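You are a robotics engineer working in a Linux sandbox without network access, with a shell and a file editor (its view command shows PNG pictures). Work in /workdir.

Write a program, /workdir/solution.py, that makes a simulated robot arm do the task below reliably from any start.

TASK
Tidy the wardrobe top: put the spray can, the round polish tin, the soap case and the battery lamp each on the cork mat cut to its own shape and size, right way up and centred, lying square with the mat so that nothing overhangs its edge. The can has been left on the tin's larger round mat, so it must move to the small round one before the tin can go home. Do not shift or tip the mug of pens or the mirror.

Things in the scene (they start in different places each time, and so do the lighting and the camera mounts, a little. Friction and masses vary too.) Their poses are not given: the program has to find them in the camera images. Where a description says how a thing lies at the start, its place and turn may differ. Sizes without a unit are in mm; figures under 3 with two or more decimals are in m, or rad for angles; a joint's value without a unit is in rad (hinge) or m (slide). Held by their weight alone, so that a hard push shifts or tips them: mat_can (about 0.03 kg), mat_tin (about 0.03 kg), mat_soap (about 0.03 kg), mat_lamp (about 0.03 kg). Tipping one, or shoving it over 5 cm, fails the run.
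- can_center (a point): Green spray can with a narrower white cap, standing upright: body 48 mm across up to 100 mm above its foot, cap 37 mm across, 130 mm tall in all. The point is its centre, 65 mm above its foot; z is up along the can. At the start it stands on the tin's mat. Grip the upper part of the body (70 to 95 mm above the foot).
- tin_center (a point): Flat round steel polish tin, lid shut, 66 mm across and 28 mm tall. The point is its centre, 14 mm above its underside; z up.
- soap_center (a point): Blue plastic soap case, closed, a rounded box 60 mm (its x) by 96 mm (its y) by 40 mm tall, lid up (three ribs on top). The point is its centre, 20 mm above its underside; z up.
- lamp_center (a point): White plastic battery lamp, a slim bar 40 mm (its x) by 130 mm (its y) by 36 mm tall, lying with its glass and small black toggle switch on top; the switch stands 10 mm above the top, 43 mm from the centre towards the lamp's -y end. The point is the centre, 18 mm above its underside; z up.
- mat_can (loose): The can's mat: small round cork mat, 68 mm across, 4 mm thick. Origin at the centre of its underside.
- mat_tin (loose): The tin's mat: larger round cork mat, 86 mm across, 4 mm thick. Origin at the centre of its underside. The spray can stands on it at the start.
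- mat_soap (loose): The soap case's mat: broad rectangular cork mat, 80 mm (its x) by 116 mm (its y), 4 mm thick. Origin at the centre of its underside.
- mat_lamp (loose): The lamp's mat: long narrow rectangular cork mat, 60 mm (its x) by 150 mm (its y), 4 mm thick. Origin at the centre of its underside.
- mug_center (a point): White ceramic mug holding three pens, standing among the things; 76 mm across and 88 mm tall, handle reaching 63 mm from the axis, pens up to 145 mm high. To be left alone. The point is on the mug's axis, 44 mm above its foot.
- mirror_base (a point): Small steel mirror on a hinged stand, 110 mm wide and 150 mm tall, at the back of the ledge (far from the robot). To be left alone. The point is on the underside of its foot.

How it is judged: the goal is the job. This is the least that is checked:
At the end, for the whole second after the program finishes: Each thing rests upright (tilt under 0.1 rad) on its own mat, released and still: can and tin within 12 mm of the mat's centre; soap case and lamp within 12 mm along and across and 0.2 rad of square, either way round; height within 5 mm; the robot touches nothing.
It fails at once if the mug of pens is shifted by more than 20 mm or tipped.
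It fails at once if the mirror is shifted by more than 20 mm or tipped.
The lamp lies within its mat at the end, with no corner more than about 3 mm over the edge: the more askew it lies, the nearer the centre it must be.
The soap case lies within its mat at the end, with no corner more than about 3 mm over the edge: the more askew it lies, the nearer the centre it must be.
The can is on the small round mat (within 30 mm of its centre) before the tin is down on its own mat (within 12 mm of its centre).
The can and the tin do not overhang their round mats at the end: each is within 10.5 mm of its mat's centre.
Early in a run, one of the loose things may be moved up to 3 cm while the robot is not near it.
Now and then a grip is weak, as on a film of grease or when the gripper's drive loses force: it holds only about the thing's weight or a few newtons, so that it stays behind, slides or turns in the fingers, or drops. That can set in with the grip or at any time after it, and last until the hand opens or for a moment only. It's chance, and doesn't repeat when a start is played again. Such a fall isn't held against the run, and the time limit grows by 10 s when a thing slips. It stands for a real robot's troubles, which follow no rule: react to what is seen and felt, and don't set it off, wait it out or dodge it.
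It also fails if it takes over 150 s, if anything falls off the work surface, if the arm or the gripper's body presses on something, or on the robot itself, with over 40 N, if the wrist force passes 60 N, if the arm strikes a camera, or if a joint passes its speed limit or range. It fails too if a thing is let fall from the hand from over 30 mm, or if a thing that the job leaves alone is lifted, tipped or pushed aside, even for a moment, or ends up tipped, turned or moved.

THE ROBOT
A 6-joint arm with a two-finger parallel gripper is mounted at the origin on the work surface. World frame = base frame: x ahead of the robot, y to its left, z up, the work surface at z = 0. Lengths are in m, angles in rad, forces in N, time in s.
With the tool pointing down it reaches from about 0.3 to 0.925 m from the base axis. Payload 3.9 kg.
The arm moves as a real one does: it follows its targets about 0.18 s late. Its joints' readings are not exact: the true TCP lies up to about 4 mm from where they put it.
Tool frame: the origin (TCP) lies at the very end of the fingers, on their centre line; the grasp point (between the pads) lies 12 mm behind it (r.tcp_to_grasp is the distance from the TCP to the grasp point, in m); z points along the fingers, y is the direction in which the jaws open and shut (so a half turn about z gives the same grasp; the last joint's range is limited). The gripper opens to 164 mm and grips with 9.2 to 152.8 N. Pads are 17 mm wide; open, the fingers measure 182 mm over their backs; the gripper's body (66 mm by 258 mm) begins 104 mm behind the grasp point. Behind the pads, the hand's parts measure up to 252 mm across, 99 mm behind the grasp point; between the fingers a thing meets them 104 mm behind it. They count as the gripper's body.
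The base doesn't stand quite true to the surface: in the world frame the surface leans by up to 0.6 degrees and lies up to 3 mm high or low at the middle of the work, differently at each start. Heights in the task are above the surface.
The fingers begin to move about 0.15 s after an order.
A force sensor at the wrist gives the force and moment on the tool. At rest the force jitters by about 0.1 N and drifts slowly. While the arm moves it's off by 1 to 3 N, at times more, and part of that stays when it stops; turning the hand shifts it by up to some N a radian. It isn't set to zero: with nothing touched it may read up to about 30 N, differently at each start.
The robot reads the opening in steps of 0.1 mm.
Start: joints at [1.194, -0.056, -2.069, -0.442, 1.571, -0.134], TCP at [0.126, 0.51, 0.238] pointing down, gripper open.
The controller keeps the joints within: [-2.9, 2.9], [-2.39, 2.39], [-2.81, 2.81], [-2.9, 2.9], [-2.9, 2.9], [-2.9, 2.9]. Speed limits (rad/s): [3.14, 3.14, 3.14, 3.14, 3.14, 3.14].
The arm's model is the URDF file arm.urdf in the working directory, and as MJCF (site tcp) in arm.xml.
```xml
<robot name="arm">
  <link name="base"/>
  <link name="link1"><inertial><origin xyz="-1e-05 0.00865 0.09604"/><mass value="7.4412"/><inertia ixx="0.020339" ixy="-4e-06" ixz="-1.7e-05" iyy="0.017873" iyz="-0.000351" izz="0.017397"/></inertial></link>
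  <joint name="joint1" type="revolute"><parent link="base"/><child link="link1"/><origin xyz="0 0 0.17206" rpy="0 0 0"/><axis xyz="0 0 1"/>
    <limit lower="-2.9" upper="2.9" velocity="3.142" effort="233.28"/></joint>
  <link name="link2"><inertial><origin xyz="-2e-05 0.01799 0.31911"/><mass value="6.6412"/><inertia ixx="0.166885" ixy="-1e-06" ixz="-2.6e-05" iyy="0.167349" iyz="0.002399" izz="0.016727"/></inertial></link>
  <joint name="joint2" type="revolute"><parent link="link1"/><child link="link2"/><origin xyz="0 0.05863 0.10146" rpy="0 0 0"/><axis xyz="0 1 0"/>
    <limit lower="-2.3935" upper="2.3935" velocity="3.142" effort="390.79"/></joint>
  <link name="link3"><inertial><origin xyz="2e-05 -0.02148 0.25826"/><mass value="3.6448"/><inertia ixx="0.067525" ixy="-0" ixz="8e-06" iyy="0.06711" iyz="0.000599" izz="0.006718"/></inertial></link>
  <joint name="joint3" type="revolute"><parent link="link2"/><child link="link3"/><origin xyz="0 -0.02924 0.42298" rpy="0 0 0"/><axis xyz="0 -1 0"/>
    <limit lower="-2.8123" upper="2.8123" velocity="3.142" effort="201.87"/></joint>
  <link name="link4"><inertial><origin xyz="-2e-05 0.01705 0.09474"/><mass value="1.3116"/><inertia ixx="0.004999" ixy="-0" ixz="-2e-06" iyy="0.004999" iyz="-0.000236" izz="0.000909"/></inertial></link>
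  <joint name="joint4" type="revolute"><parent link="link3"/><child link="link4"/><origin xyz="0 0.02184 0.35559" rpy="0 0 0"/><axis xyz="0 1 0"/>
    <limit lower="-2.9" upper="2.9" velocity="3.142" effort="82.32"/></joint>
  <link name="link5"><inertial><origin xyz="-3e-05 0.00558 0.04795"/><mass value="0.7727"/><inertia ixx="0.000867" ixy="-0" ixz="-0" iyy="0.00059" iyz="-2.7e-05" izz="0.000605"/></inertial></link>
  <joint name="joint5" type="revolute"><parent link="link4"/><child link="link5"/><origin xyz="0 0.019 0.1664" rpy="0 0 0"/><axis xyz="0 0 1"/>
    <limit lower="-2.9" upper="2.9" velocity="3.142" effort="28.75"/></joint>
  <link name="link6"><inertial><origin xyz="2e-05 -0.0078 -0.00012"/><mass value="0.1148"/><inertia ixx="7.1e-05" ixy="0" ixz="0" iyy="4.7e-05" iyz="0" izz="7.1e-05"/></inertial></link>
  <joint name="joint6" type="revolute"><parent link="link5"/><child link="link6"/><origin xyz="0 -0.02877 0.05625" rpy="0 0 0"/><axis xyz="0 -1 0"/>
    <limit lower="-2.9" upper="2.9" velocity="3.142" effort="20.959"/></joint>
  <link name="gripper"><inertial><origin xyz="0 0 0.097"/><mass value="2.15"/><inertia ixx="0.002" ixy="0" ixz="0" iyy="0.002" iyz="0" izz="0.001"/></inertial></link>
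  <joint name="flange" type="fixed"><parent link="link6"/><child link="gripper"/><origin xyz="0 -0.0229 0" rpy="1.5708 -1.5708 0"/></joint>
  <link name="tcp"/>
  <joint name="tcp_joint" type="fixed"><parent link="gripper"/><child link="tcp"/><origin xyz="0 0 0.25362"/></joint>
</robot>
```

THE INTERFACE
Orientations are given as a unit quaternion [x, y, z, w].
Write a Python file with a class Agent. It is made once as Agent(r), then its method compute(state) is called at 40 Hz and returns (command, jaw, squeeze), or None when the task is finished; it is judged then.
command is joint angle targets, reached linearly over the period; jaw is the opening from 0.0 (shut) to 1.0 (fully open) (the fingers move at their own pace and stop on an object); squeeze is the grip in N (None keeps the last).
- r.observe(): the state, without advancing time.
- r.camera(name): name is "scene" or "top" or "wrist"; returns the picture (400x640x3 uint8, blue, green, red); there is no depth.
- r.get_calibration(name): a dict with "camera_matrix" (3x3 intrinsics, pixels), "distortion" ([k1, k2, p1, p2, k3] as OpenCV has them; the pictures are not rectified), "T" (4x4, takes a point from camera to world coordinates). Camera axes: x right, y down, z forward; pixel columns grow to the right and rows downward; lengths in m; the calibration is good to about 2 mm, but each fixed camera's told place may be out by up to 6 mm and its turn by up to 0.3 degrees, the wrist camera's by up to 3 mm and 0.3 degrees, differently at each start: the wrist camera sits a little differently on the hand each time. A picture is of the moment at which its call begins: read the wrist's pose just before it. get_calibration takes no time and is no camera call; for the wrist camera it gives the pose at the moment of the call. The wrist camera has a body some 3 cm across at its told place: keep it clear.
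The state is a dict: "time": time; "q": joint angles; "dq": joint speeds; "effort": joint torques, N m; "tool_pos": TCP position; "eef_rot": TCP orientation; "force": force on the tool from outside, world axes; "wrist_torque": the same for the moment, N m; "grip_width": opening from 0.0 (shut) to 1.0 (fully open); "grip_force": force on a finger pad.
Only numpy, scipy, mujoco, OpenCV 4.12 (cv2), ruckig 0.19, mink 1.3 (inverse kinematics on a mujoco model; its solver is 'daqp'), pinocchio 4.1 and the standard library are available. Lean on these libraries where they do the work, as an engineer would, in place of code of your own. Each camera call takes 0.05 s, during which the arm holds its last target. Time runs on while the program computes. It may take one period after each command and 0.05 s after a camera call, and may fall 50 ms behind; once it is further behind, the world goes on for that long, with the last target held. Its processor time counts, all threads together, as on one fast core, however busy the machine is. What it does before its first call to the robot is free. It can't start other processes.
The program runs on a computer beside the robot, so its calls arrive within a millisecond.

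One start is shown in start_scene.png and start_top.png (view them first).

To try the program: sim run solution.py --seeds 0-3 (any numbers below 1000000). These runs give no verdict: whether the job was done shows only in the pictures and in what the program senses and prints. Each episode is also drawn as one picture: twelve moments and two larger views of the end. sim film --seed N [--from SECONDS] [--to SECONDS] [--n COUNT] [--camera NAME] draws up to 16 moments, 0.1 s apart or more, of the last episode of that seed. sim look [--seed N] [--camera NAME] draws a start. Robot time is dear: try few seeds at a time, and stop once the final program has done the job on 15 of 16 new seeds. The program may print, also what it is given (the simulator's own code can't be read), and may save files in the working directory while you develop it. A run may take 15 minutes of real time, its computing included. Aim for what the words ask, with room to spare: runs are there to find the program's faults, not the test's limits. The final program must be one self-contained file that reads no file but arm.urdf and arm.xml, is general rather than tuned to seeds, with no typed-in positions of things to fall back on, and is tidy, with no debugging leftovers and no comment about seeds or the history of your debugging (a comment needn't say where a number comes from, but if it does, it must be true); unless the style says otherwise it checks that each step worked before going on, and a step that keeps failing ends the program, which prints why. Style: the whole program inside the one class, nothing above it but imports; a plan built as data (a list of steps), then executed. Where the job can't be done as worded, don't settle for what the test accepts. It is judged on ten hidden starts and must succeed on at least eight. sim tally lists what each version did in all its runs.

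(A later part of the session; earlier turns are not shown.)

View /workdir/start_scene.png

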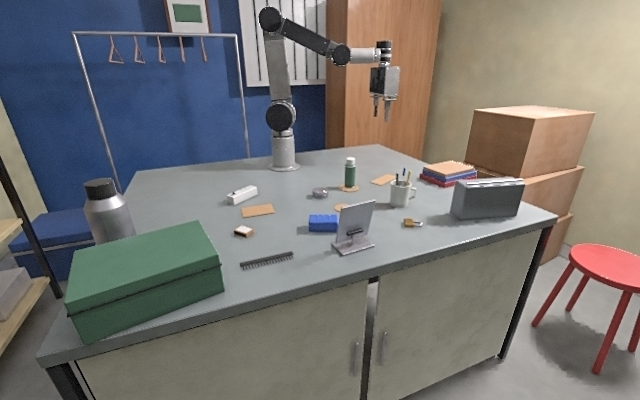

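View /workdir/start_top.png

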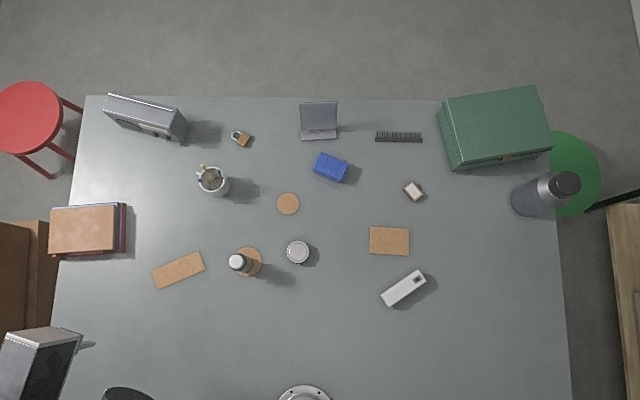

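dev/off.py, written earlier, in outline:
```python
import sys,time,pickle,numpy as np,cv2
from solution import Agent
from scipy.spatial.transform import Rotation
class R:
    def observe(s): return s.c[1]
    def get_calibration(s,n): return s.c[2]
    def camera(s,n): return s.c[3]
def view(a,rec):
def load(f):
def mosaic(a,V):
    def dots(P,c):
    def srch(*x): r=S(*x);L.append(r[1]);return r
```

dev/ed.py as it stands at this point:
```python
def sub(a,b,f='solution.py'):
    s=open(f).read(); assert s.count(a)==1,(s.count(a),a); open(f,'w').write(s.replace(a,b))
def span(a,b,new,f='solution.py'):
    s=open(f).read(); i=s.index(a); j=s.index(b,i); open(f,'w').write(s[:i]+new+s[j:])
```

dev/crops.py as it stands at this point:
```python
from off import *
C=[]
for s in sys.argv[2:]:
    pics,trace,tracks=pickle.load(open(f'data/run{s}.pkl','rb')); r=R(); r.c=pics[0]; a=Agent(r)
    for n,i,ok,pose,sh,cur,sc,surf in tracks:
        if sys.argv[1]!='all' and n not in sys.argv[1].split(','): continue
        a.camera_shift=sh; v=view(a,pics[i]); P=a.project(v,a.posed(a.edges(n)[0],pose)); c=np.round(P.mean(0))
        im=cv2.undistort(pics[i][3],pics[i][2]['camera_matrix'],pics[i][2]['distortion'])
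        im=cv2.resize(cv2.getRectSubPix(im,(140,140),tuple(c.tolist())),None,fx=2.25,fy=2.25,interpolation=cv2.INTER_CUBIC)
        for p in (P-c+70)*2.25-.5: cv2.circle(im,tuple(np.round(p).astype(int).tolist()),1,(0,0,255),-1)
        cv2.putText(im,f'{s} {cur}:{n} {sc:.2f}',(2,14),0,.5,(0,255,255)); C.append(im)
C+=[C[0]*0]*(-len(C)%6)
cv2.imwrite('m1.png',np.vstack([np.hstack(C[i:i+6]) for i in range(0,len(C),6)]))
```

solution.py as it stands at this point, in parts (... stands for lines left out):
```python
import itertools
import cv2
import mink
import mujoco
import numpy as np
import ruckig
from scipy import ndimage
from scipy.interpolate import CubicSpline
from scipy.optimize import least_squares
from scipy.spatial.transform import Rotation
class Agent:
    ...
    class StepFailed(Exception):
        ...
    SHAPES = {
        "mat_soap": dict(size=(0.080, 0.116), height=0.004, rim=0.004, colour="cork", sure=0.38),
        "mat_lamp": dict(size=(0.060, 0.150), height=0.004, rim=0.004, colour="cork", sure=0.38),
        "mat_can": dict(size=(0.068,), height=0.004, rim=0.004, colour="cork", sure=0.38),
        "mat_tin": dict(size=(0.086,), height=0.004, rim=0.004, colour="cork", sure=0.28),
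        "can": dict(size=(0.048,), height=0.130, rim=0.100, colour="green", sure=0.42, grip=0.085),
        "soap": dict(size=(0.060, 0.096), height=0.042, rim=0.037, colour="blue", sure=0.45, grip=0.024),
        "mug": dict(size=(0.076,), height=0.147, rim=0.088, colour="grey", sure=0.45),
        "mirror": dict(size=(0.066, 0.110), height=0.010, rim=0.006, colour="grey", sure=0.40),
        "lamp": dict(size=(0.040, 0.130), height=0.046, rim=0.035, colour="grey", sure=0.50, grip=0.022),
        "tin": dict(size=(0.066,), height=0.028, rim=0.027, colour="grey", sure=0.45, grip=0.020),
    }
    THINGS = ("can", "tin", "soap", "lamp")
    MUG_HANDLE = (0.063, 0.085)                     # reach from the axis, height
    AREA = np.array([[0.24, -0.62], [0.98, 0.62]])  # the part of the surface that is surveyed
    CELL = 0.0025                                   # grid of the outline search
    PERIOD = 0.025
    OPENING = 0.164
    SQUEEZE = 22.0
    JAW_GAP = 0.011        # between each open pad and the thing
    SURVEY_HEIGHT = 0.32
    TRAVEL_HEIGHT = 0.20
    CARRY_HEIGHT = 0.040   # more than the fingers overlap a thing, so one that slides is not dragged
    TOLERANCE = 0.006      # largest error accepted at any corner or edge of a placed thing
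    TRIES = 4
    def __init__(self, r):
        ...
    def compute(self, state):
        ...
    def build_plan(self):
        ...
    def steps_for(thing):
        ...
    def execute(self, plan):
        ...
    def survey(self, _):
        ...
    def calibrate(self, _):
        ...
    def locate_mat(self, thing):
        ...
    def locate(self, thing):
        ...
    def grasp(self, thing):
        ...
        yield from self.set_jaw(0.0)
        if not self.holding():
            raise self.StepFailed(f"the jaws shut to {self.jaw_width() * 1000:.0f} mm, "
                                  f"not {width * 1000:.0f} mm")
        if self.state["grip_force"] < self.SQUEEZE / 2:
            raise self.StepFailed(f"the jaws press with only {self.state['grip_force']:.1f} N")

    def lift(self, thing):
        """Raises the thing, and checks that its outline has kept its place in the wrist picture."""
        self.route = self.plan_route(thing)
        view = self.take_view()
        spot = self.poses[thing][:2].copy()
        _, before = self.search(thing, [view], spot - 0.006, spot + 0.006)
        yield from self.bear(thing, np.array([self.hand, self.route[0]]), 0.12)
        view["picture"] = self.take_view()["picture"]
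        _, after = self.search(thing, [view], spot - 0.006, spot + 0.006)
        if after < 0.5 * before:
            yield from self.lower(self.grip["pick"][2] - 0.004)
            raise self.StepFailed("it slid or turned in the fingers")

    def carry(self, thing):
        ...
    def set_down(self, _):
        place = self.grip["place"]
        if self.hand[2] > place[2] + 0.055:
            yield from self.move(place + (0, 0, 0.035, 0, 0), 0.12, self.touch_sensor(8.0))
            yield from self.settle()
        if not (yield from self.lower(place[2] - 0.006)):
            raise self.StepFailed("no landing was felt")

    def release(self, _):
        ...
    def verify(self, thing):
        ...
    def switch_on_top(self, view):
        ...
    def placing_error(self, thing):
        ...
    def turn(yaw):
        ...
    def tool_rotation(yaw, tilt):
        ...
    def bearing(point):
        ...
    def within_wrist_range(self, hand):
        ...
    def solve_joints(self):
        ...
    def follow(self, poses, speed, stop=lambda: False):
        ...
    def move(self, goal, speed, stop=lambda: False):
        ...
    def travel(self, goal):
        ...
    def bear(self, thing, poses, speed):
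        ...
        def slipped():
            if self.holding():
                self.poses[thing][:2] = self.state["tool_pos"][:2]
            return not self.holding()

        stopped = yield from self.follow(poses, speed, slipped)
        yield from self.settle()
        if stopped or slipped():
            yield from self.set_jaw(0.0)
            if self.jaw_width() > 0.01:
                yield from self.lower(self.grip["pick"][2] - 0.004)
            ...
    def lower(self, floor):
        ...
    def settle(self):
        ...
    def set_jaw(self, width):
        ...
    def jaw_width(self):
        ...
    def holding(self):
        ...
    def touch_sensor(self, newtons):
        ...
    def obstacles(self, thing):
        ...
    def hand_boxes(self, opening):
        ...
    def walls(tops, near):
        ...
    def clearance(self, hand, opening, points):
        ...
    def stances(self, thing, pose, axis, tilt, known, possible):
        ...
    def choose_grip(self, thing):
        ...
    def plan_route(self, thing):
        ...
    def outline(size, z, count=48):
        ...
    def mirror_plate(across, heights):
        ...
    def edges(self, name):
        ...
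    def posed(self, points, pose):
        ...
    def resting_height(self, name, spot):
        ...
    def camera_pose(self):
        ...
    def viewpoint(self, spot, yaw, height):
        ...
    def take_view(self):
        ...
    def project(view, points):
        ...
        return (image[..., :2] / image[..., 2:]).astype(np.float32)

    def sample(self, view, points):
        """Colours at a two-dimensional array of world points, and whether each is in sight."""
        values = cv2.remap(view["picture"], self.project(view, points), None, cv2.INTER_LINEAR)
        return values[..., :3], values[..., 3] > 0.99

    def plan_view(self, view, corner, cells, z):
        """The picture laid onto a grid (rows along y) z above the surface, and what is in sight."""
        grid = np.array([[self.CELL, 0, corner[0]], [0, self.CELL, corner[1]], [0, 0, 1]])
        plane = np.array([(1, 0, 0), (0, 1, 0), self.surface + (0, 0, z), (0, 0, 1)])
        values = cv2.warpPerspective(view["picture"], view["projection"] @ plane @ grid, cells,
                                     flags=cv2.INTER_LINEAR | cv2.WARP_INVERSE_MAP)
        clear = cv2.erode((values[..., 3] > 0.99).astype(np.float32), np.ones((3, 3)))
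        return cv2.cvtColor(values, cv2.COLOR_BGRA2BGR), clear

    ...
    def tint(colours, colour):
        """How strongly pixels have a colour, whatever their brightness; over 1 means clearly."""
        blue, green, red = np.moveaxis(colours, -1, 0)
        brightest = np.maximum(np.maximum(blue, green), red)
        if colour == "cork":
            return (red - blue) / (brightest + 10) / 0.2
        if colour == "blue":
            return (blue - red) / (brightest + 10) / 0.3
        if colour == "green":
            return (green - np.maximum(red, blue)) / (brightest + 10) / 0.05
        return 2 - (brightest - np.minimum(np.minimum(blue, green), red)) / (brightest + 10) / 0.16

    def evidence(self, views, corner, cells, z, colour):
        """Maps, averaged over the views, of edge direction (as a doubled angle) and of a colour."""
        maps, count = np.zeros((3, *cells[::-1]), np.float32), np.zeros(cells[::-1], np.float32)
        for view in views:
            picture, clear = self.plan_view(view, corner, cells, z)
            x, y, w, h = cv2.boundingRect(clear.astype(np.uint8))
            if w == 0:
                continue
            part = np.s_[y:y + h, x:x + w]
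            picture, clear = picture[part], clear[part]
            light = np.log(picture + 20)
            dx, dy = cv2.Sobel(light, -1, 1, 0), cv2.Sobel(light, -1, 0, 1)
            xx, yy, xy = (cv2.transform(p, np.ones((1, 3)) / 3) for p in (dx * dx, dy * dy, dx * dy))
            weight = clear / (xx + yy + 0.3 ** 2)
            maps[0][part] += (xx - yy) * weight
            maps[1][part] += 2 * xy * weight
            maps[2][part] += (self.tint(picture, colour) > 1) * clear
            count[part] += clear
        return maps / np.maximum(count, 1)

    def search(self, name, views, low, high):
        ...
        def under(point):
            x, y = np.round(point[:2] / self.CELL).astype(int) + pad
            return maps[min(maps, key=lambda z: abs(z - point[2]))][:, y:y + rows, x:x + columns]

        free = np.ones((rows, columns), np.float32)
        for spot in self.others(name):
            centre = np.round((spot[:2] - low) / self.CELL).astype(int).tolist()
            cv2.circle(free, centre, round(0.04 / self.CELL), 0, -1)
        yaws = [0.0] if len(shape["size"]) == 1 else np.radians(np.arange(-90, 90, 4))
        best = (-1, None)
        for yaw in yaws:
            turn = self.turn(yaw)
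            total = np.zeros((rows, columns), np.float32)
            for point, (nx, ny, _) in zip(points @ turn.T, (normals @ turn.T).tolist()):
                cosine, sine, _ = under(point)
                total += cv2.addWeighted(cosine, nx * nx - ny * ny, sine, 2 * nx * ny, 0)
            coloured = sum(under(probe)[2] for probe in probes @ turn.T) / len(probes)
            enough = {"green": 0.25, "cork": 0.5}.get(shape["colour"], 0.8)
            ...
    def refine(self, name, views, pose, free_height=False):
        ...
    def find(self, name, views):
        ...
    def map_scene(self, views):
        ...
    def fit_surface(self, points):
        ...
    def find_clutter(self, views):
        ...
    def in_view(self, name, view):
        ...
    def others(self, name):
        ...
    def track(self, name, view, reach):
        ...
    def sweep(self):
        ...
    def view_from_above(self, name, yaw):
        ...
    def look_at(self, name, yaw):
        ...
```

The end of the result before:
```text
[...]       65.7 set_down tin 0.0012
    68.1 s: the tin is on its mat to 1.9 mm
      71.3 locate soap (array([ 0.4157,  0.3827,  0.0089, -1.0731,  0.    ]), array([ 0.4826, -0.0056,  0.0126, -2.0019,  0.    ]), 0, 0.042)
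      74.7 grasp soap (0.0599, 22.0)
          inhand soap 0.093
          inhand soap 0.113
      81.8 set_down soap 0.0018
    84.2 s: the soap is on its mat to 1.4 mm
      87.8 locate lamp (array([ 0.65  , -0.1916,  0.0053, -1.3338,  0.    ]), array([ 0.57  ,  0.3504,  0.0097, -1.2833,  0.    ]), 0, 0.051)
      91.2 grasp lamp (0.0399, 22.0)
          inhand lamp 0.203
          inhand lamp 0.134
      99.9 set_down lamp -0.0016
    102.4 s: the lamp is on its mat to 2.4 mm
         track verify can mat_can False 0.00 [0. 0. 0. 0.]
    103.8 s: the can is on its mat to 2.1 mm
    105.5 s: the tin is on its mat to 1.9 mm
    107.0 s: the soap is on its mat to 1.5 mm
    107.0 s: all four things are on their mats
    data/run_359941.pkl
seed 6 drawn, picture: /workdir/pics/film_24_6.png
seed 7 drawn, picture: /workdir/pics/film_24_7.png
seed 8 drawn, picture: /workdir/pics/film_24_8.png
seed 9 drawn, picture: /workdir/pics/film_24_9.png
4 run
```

```bash
cd /workdir; cat > dev/inhand.py <<'E'
from off import *
rows=[]
for s in (4,6,8,9):
    pics,trace,tracks=pickle.load(open(f'data/run{s}.pkl','rb'))
    T=np.array([x[1]['time'] for x in trace])
    L=[p for p in pics if p[1]['grip_force']>5][-8:]
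    for k in (0,1): rows.append(np.hstack([p[3][80:260,140:500] for p in L[k::2]]))
c=[pics[i][3][50:200,240:390] for n,i,*_ in tracks if n=='can'][:4]
rows.append(np.hstack([cv2.resize(x,(360,360),interpolation=cv2.INTER_CUBIC) for x in c]))
cv2.imwrite('m1.png',np.vstack(rows))
E
python3 dev/inhand.py
```

View /workdir/m1.png

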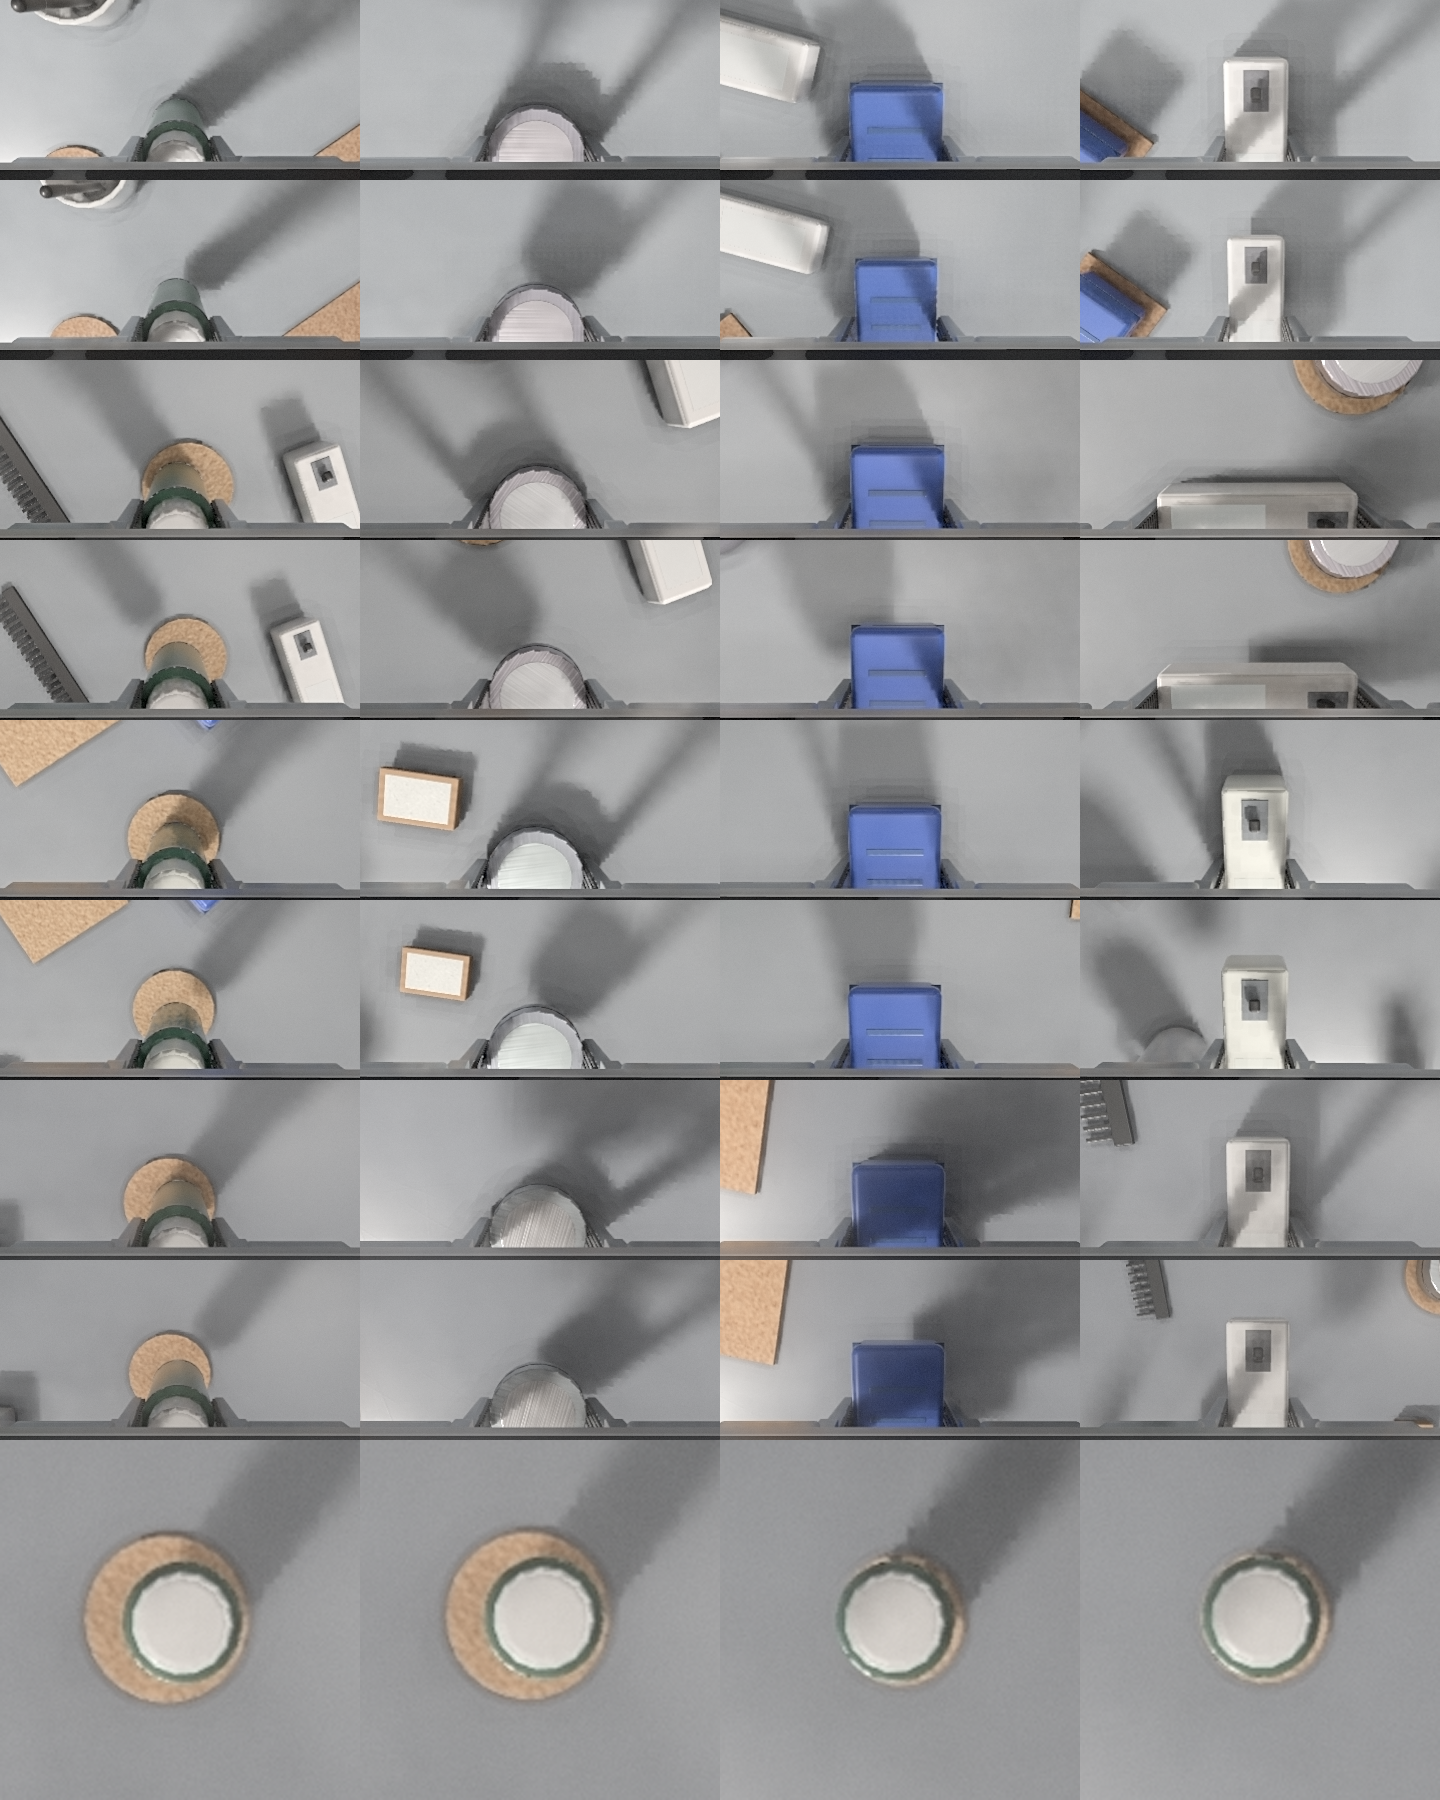

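```bash
cd /workdir; python3 - <<'E'
import sys; sys.path.insert(0,'dev')
from ed import *
span("    def lift(self","            yield from self.lower(self.grip[\"pick\"][2] - 0.004)\n            raise self.StepFailed(\"it slid",'''    def lift(self, thing):
        """Raises the thing, and checks that it has kept its place in the wrist picture."""
        self.route = self.plan_route(thing)
        before = self.take_view()
        top = self.posed(self.edges(thing)[0], self.poses[thing])
        yield from self.bear(thing, np.array([self.hand, self.route[0]]), 0.12)
        if self.likeness(before, self.take_view(), top) < 0.5:
''')
sub("    def plan_view(self",'''    def likeness(self, before, after, points):
        """Correlation of the fine detail in two pictures, where the first shows the given points."""
        inside = np.zeros(before["picture"].shape[:2], np.float32)
        cv2.fillConvexPoly(inside, cv2.convexHull(self.project(before, points).astype(np.int32)), 1)
        inside = inside * before["picture"][..., 3] > 0
        greys = [np.log(view["picture"][..., :3].mean(axis=2) + 20) for view in (before, after)]
        return np.corrcoef([(grey - cv2.GaussianBlur(grey, (0, 0), 2))[inside] for grey in greys])[0, 1]

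    def plan_view(self''')
sub('''            maps[2][part] += (self.tint(picture, colour) > 1) * clear
''','''            coloured = self.tint(picture, colour) > 1
            if colour == "green":   # from above, the can's body is only a thin ring
                coloured = ndimage.binary_dilation(coloured)
            maps[2][part] += coloured * clear
''')
sub('{"green": 0.25,','{"green": 0.35,')
sub("self.lower(place[2] - 0.006)","self.lower(place[2] - 0.009)")
E
cat > dev/replay.py <<'E'
from off import *
import collections
S=collections.defaultdict(list)
for s in sys.argv[1:]:
    pics,trace,tracks=pickle.load(open(f'data/run{s}.pkl','rb')); r=R(); r.c=pics[0]; a=Agent(r)
    a.map_scene([view(a,p) for p in pics[:9]]); o=''
    for n,i,ok,pose,sh,cur,sc,surf in tracks:
        a.camera_shift=sh; a.poses[n]=pose; v=view(a,pics[i])
        if n.endswith(cur.split()[1]): S[cur.split()[0]+' '+n].append(a.search(n,[v],pose[:2]-.05,pose[:2]+.05)[1])
        if cur=='locate '+n and i+2<len(pics) and pics[i+1][1]['grip_force']>5 and pics[i+2][1]['grip_force']>1:
            o+=' %s %.2f'%(n,a.likeness(view(a,pics[i+1]),view(a,pics[i+2]),a.posed(a.edges(n)[0],pose)))
    print(s,o)
for k,v in S.items(): print(k,np.sort(v).round(2))
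E
python3 dev/replay.py 0 1 2 3 4 5 6 7 8 9; python3 dev/off.py | grep -o " can [0-9./]* "|grep / | xargs
```

```text
0 
1 
2 
3 
4  can 0.98 can 0.84 tin 0.94 soap -0.08 lamp 0.09
5 
6  can 0.96 tin 0.93 soap 0.87 lamp 0.97
7  can 0.97 tin 0.92 soap 0.84 lamp 0.97
8  can 0.96 tin 0.87 soap 0.92 lamp 0.81
9  can 0.97 tin 0.92 soap 0.85 lamp 0.88
locate_mat mat_can [0.62 0.63 0.64 0.64 0.65 0.67 0.69 0.77 0.79 0.83 0.84 0.85]
locate can [0.38 0.5  0.74 0.74 0.81 0.83 0.83 0.85 0.86 0.87 0.87 0.87 0.87 0.88]
verify can [0.76 0.77 0.77 0.78 0.79 0.79 0.8  0.8  0.8  0.8  0.8  0.8  0.81 0.81 0.81 0.82 0.84 0.85 0.85 0.86]
verify mat_can [0.   0.   0.   0.   0.   0.01 0.01 0.04 0.05 0.06 0.08 0.1  0.11 0.12 0.15 0.17 0.21 0.29 0.29 0.39]
locate_mat mat_tin [0.64 0.65 0.65 0.65 0.66 0.73 0.8  0.84 0.85 0.87 0.87]
locate tin [0.49 0.61 0.64 0.69 0.71 0.76 0.78 0.81 0.81 0.83 0.83 0.84]
verify tin [0.66 0.67 0.68 0.69 0.71 0.72 0.73 0.74 0.78 0.79 0.8  0.8  0.82 0.82 0.84 0.85 0.86 0.86 0.88 0.89]
verify mat_tin [0.55 0.56 0.57 0.57 0.58 0.58 0.59 0.6  0.63 0.64 0.66 0.67 0.68 0.69 0.69 0.7  0.7  0.7  0.7  0.72]
locate_mat mat_soap [0.55 0.59 0.61 0.62 0.65 0.66 0.67 0.82 0.82 0.83 0.85]
locate soap [0.7  0.72 0.74 0.75 0.76 0.76 0.77 0.78 0.78 0.8  0.8 ]
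verify soap [0.48 0.53 0.59 0.6  0.61 0.61 0.64 0.67 0.71 0.71 0.72 0.72 0.79 0.81 0.82 0.82 0.82 0.83 0.83 0.84 0.84]
verify mat_soap [0.42 0.46 0.47 0.48 0.48 0.5  0.53 0.53 0.53 0.54 0.54 0.56 0.56 0.56 0.57 0.58 0.58 0.58 0.61 0.71 0.78]
locate_mat mat_lamp [0.61 0.64 0.65 0.66 0.67 0.69 0.75 0.76 0.8  0.81 0.82]
locate lamp [0.89 0.92 0.92 0.92 0.92 0.93 0.93 0.93 0.94 0.95 0.95]
verify lamp [0.86 0.9  0.91 0.92 0.94 0.94 0.95 0.96 0.96 0.97]
verify mat_lamp [0.57 0.57 0.6  0.6  0.63 0.63 0.64 0.67 0.68 0.7 ]
can 0.87/0.22 can 0.64/0.33 can 0.87/0.25 can 0.85/0.24 can 0.80/0.22 can 0.62/0.37 can 0.86/0.20 can 0.85/0.23 can 0.81/0.27 can 0.76/0.26
```

```bash
cd /workdir; cat > dev/tints.py <<'E'
from off import *
for s in sys.argv[1:]:
    pics,trace,tracks=pickle.load(open(f'data/run{s}.pkl','rb')); r=R(); r.c=pics[0]; a=Agent(r)
    a.map_scene([view(a,p) for p in pics[:9]]); o=''; seen=set()
    for n,i,ok,pose,sh,cur,sc,surf in tracks:
        if (cur,n) in seen or (cur,n) not in(('locate can','can'),('verify soap','soap'),('locate tin','tin'),('locate_mat soap','mat_soap')): continue
        seen.add((cur,n)); a.camera_shift=sh; a.poses[n]=pose; v=view(a,pics[i]); S=a.SHAPES[n]
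        P=a.posed(a.outline(np.subtract(S['size'],.005),S['rim'],40)[0],pose); t=a.tint(a.sample(v,P[None])[0],S['colour'])
        s1=a.search(n,[v],pose[:2]-.05,pose[:2]+.05)[1]; a.tint=lambda p,c:np.full(p.shape[:2],2.); s2=a.search(n,[v],pose[:2]-.05,pose[:2]+.05)[1]; del a.tint
        o+=' | %s %.2f %.2f %s'%(n,s1,s2,np.percentile(t,[20,50,80]).round(1))
    print(s,o)
E
python3 dev/tints.py 0 1 2 3 4 5 6 7 8 9; python3 dev/crops.py tin 2 5 9
```

View /workdir/m1.png

```text
0  | can 0.85 0.85 [0.7 1.2 1.5] | tin 0.83 0.83 [1.9 1.9 1.9] | mat_soap 0.59 -0.00 [1.3 1.3 1.4] | soap 0.81 0.81 [1.1 1.2 1.3]
1  | can 0.87 0.87 [0.5 1.1 1.3] | tin 0.83 0.83 [1.9 1.9 1.9] | mat_soap 0.82 -0.00 [1.4 1.4 1.4] | soap 0.64 0.84 [0.9 1.  1.1]
2  | can 0.88 0.88 [0.3 0.8 1.3] | tin 0.49 0.49 [1.8 1.8 1.8] | mat_soap 0.66 -0.00 [1.4 1.4 1.5] | soap 0.84 0.84 [0.9 1.2 1.3]
3  | can 0.83 0.83 [1.1 1.6 2. ] | tin 0.81 0.81 [1.8 1.8 1.9] | mat_soap 0.65 -0.00 [1.2 1.3 1.3] | soap 0.67 0.83 [0.7 1.2 1.3]
4  | can 0.74 0.86 [0.4 0.8 1.1] | tin 0.76 0.76 [1.8 1.8 1.8] | mat_soap 0.61 0.01 [1.3 1.4 1.4] | soap 0.61 0.81 [0.8 1.1 1.2]
5  | can 0.87 0.87 [1.5 1.8 2.1] | tin 0.61 0.61 [1.9 1.9 1.9] | mat_soap 0.85 -0.00 [1.3 1.3 1.4] | soap 0.71 0.81 [0.9 1.3 1.5]
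6  | can 0.87 0.87 [1.  1.4 1.6] | tin 0.78 0.78 [1.8 1.8 1.8] | mat_soap 0.67 -0.00 [1.3 1.4 1.4] | soap 0.83 0.83 [0.9 1.2 1.3]
7  | can 0.86 0.86 [0.6 1.4 1.7] | tin 0.84 0.84 [1.8 1.9 1.9] | mat_soap 0.62 0.00 [1.3 1.3 1.4] | soap 0.84 0.84 [1.1 1.3 1.4]
8  | can 0.87 0.87 [1.1 1.4 1.7] | tin 0.81 0.81 [1.9 1.9 2. ] | mat_soap 0.83 0.01 [1.2 1.3 1.3] | soap 0.72 0.85 [1.  1.1 1.2]
9  | can 0.38 0.89 [-0.   0.4  0.7] | tin 0.64 0.64 [1.9 1.9 1.9] | mat_soap 0.82 0.00 [1.3 1.4 1.4] | soap 0.48 0.80 [0.7 1.  1. ]
```

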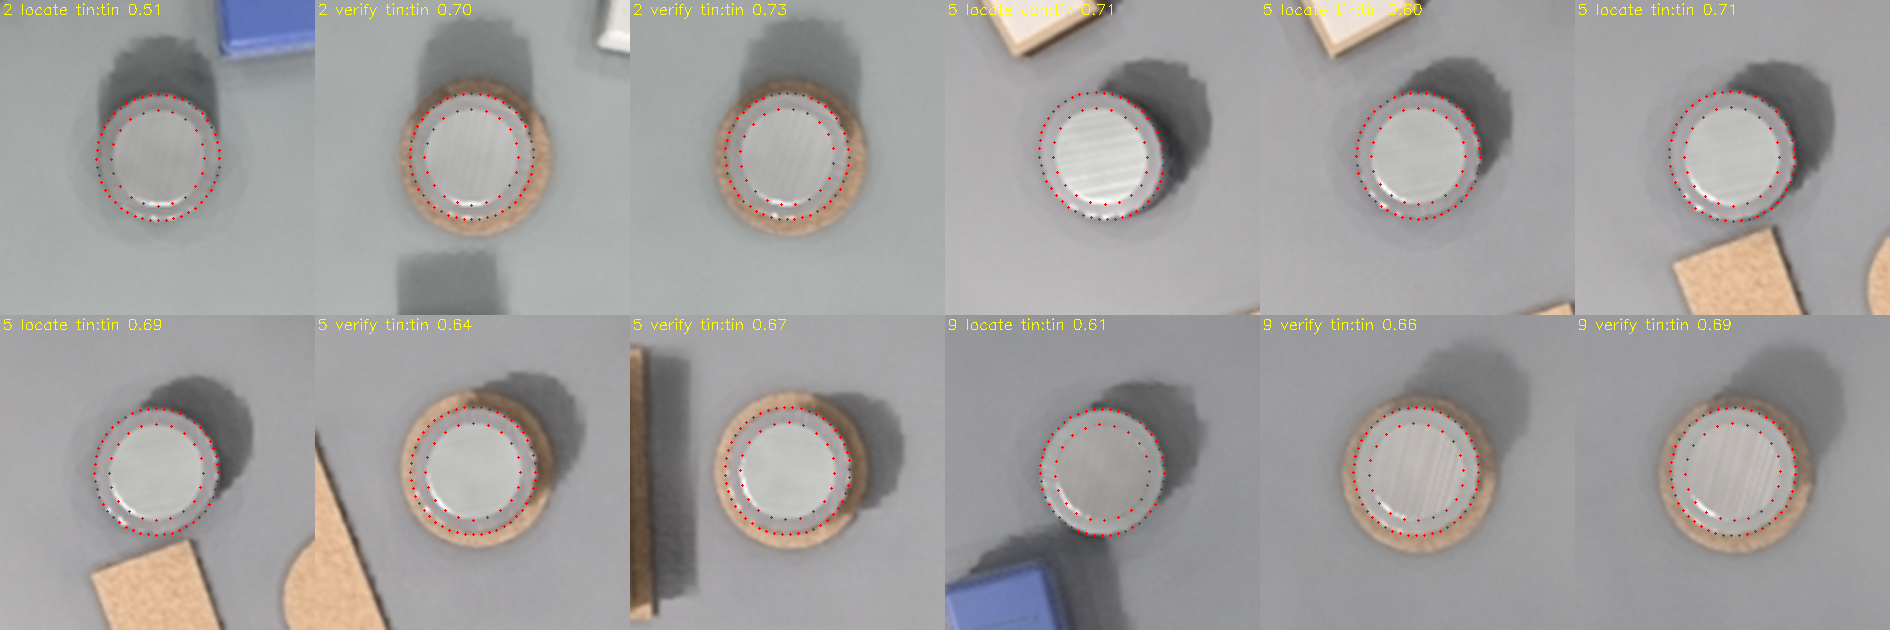

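```bash
cd /workdir; export OMP_NUM_THREADS=1 OPENBLAS_NUM_THREADS=1; python3 - <<'E'
import sys; sys.path.insert(0,'dev')
from ed import *
sub("(brightest + 10) / 0.2\n","(brightest + 10) / 0.14\n")
sub("(brightest + 10) / 0.3\n","(brightest + 10) / 0.18\n")
sub("(green - np.maximum(red, blue)) / (brightest + 10) / 0.05","(green - (red + blue) / 2) / (brightest + 10) / 0.035")
E
cat > dev/margin.py <<'E'
from off import *
import collections
M=collections.defaultdict(list)
for s in sys.argv[1:]:
    pics,trace,tracks=pickle.load(open(f'data/run{s}.pkl','rb')); r=R(); r.c=pics[0]; a=Agent(r); V=[view(a,p) for p in pics[:9]]; a.map_scene(V)
    P=a.poses;a.poses={};S=a.search;L=[]
    def srch(*x): r=S(*x);L.append(r[1]);return r
    a.search=srch
    def sc(n):
        L.clear()
        try:a.find(n,V)
        except a.StepFailed:pass
        return max(L)
    for n in P:
        s1=sc(n);a.poses[n+'x']=P[n];s2=sc(n);del a.poses[n+'x'];a.poses[n]=P[n];M[n].append((s1,s2))
for n,v in M.items(): v=np.array(v); print('%-9s true min %.2f false max %.2f least gap %.2f'%(n,v[:,0].min(),v[:,1].max(),(v[:,0]-v[:,1]).min()))
E
prev=0.3; for c in 0.3 0.18 0.1; do sed -i "s/(xx + yy + $prev \*\* 2)/(xx + yy + $c ** 2)/" solution.py; prev=$c; echo == $c; python3 dev/margin.py 0 1 2 3 4 5 6 7 8 9 & python3 dev/tints.py 2 4 9; wait; done
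```

```text
== 0.3
2  | can 0.88 0.88 [1.6 2.  2.5] | tin 0.49 0.49 [1.8 1.8 1.8] | mat_soap 0.66 -0.00 [2.  2.  2.1] | soap 0.84 0.84 [1.5 2.  2.1]
4  | can 0.86 0.86 [1.5 2.  2.2] | tin 0.76 0.76 [1.8 1.8 1.8] | mat_soap 0.61 0.01 [1.9 1.9 2. ] | soap 0.81 0.81 [1.3 1.9 2. ]
9  | can 0.89 0.89 [1.1 1.5 1.7] | tin 0.64 0.64 [1.9 1.9 1.9] | mat_soap 0.82 0.00 [1.9 1.9 2. ] | soap 0.80 0.80 [1.1 1.6 1.7]
mat_soap  true min 0.54 false max 0.37 least gap 0.22
mat_lamp  true min 0.62 false max 0.49 least gap 0.19
mat_can   true min 0.60 false max 0.38 least gap 0.26
mat_tin   true min 0.46 false max 0.22 least gap 0.28
can       true min 0.64 false max 0.43 least gap 0.22
soap      true min 0.66 false max 0.37 least gap 0.36
mug       true min 0.64 false max 0.42 least gap 0.26
mirror    true min 0.63 false max 0.44 least gap 0.20
lamp      true min 0.82 false max 0.63 least gap 0.18
tin       true min 0.64 false max 0.55 least gap 0.12
== 0.18
2  | can 0.90 0.90 [1.6 2.  2.5] | tin 0.56 0.56 [1.8 1.8 1.8] | mat_soap 0.77 -0.00 [2.  2.  2.1] | soap 0.88 0.88 [1.5 2.  2.1]
4  | can 0.89 0.89 [1.5 2.  2.2] | tin 0.84 0.84 [1.8 1.8 1.8] | mat_soap 0.76 0.01 [1.9 1.9 2. ] | soap 0.86 0.86 [1.3 1.9 2. ]
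9  | can 0.93 0.93 [1.1 1.5 1.7] | tin 0.70 0.70 [1.9 1.9 1.9] | mat_soap 0.90 0.00 [1.9 1.9 2. ] | soap 0.86 0.86 [1.1 1.6 1.7]
mat_soap  true min 0.69 false max 0.39 least gap 0.35
mat_lamp  true min 0.75 false max 0.51 least gap 0.29
mat_can   true min 0.76 false max 0.44 least gap 0.35
mat_tin   true min 0.53 false max 0.25 least gap 0.29
can       true min 0.68 false max 0.49 least gap 0.20
soap      true min 0.77 false max 0.43 least gap 0.40
mug       true min 0.69 false max 0.50 least gap 0.20
mirror    true min 0.71 false max 0.47 least gap 0.26
lamp      true min 0.90 false max 0.65 least gap 0.25
tin       true min 0.74 false max 0.65 least gap 0.13
== 0.1
2  | can 0.91 0.91 [1.6 2.  2.5] | tin 0.63 0.63 [1.8 1.8 1.8] | mat_soap 0.85 -0.00 [2.  2.  2.1] | soap 0.90 0.90 [1.5 2.  2.1]
4  | can 0.91 0.91 [1.5 2.  2.2] | tin 0.89 0.89 [1.8 1.8 1.8] | mat_soap 0.85 0.01 [1.9 1.9 2. ] | soap 0.88 0.88 [1.3 1.9 2. ]
9  | can 0.94 0.94 [1.1 1.5 1.7] | tin 0.74 0.74 [1.9 1.9 1.9] | mat_soap 0.94 0.00 [1.9 1.9 2. ] | soap 0.89 0.89 [1.1 1.6 1.7]
mat_soap  true min 0.81 false max 0.43 least gap 0.44
mat_lamp  true min 0.82 false max 0.52 least gap 0.33
mat_can   true min 0.84 false max 0.50 least gap 0.39
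mat_tin   true min 0.56 false max 0.31 least gap 0.25
can       true min 0.70 false max 0.55 least gap 0.18
soap      true min 0.83 false max 0.46 least gap 0.42
mug       true min 0.72 false max 0.61 least gap 0.11
mirror    true min 0.75 false max 0.52 least gap 0.26
lamp      true min 0.93 false max 0.69 least gap 0.24
tin       true min 0.82 false max 0.71 least gap 0.14
```

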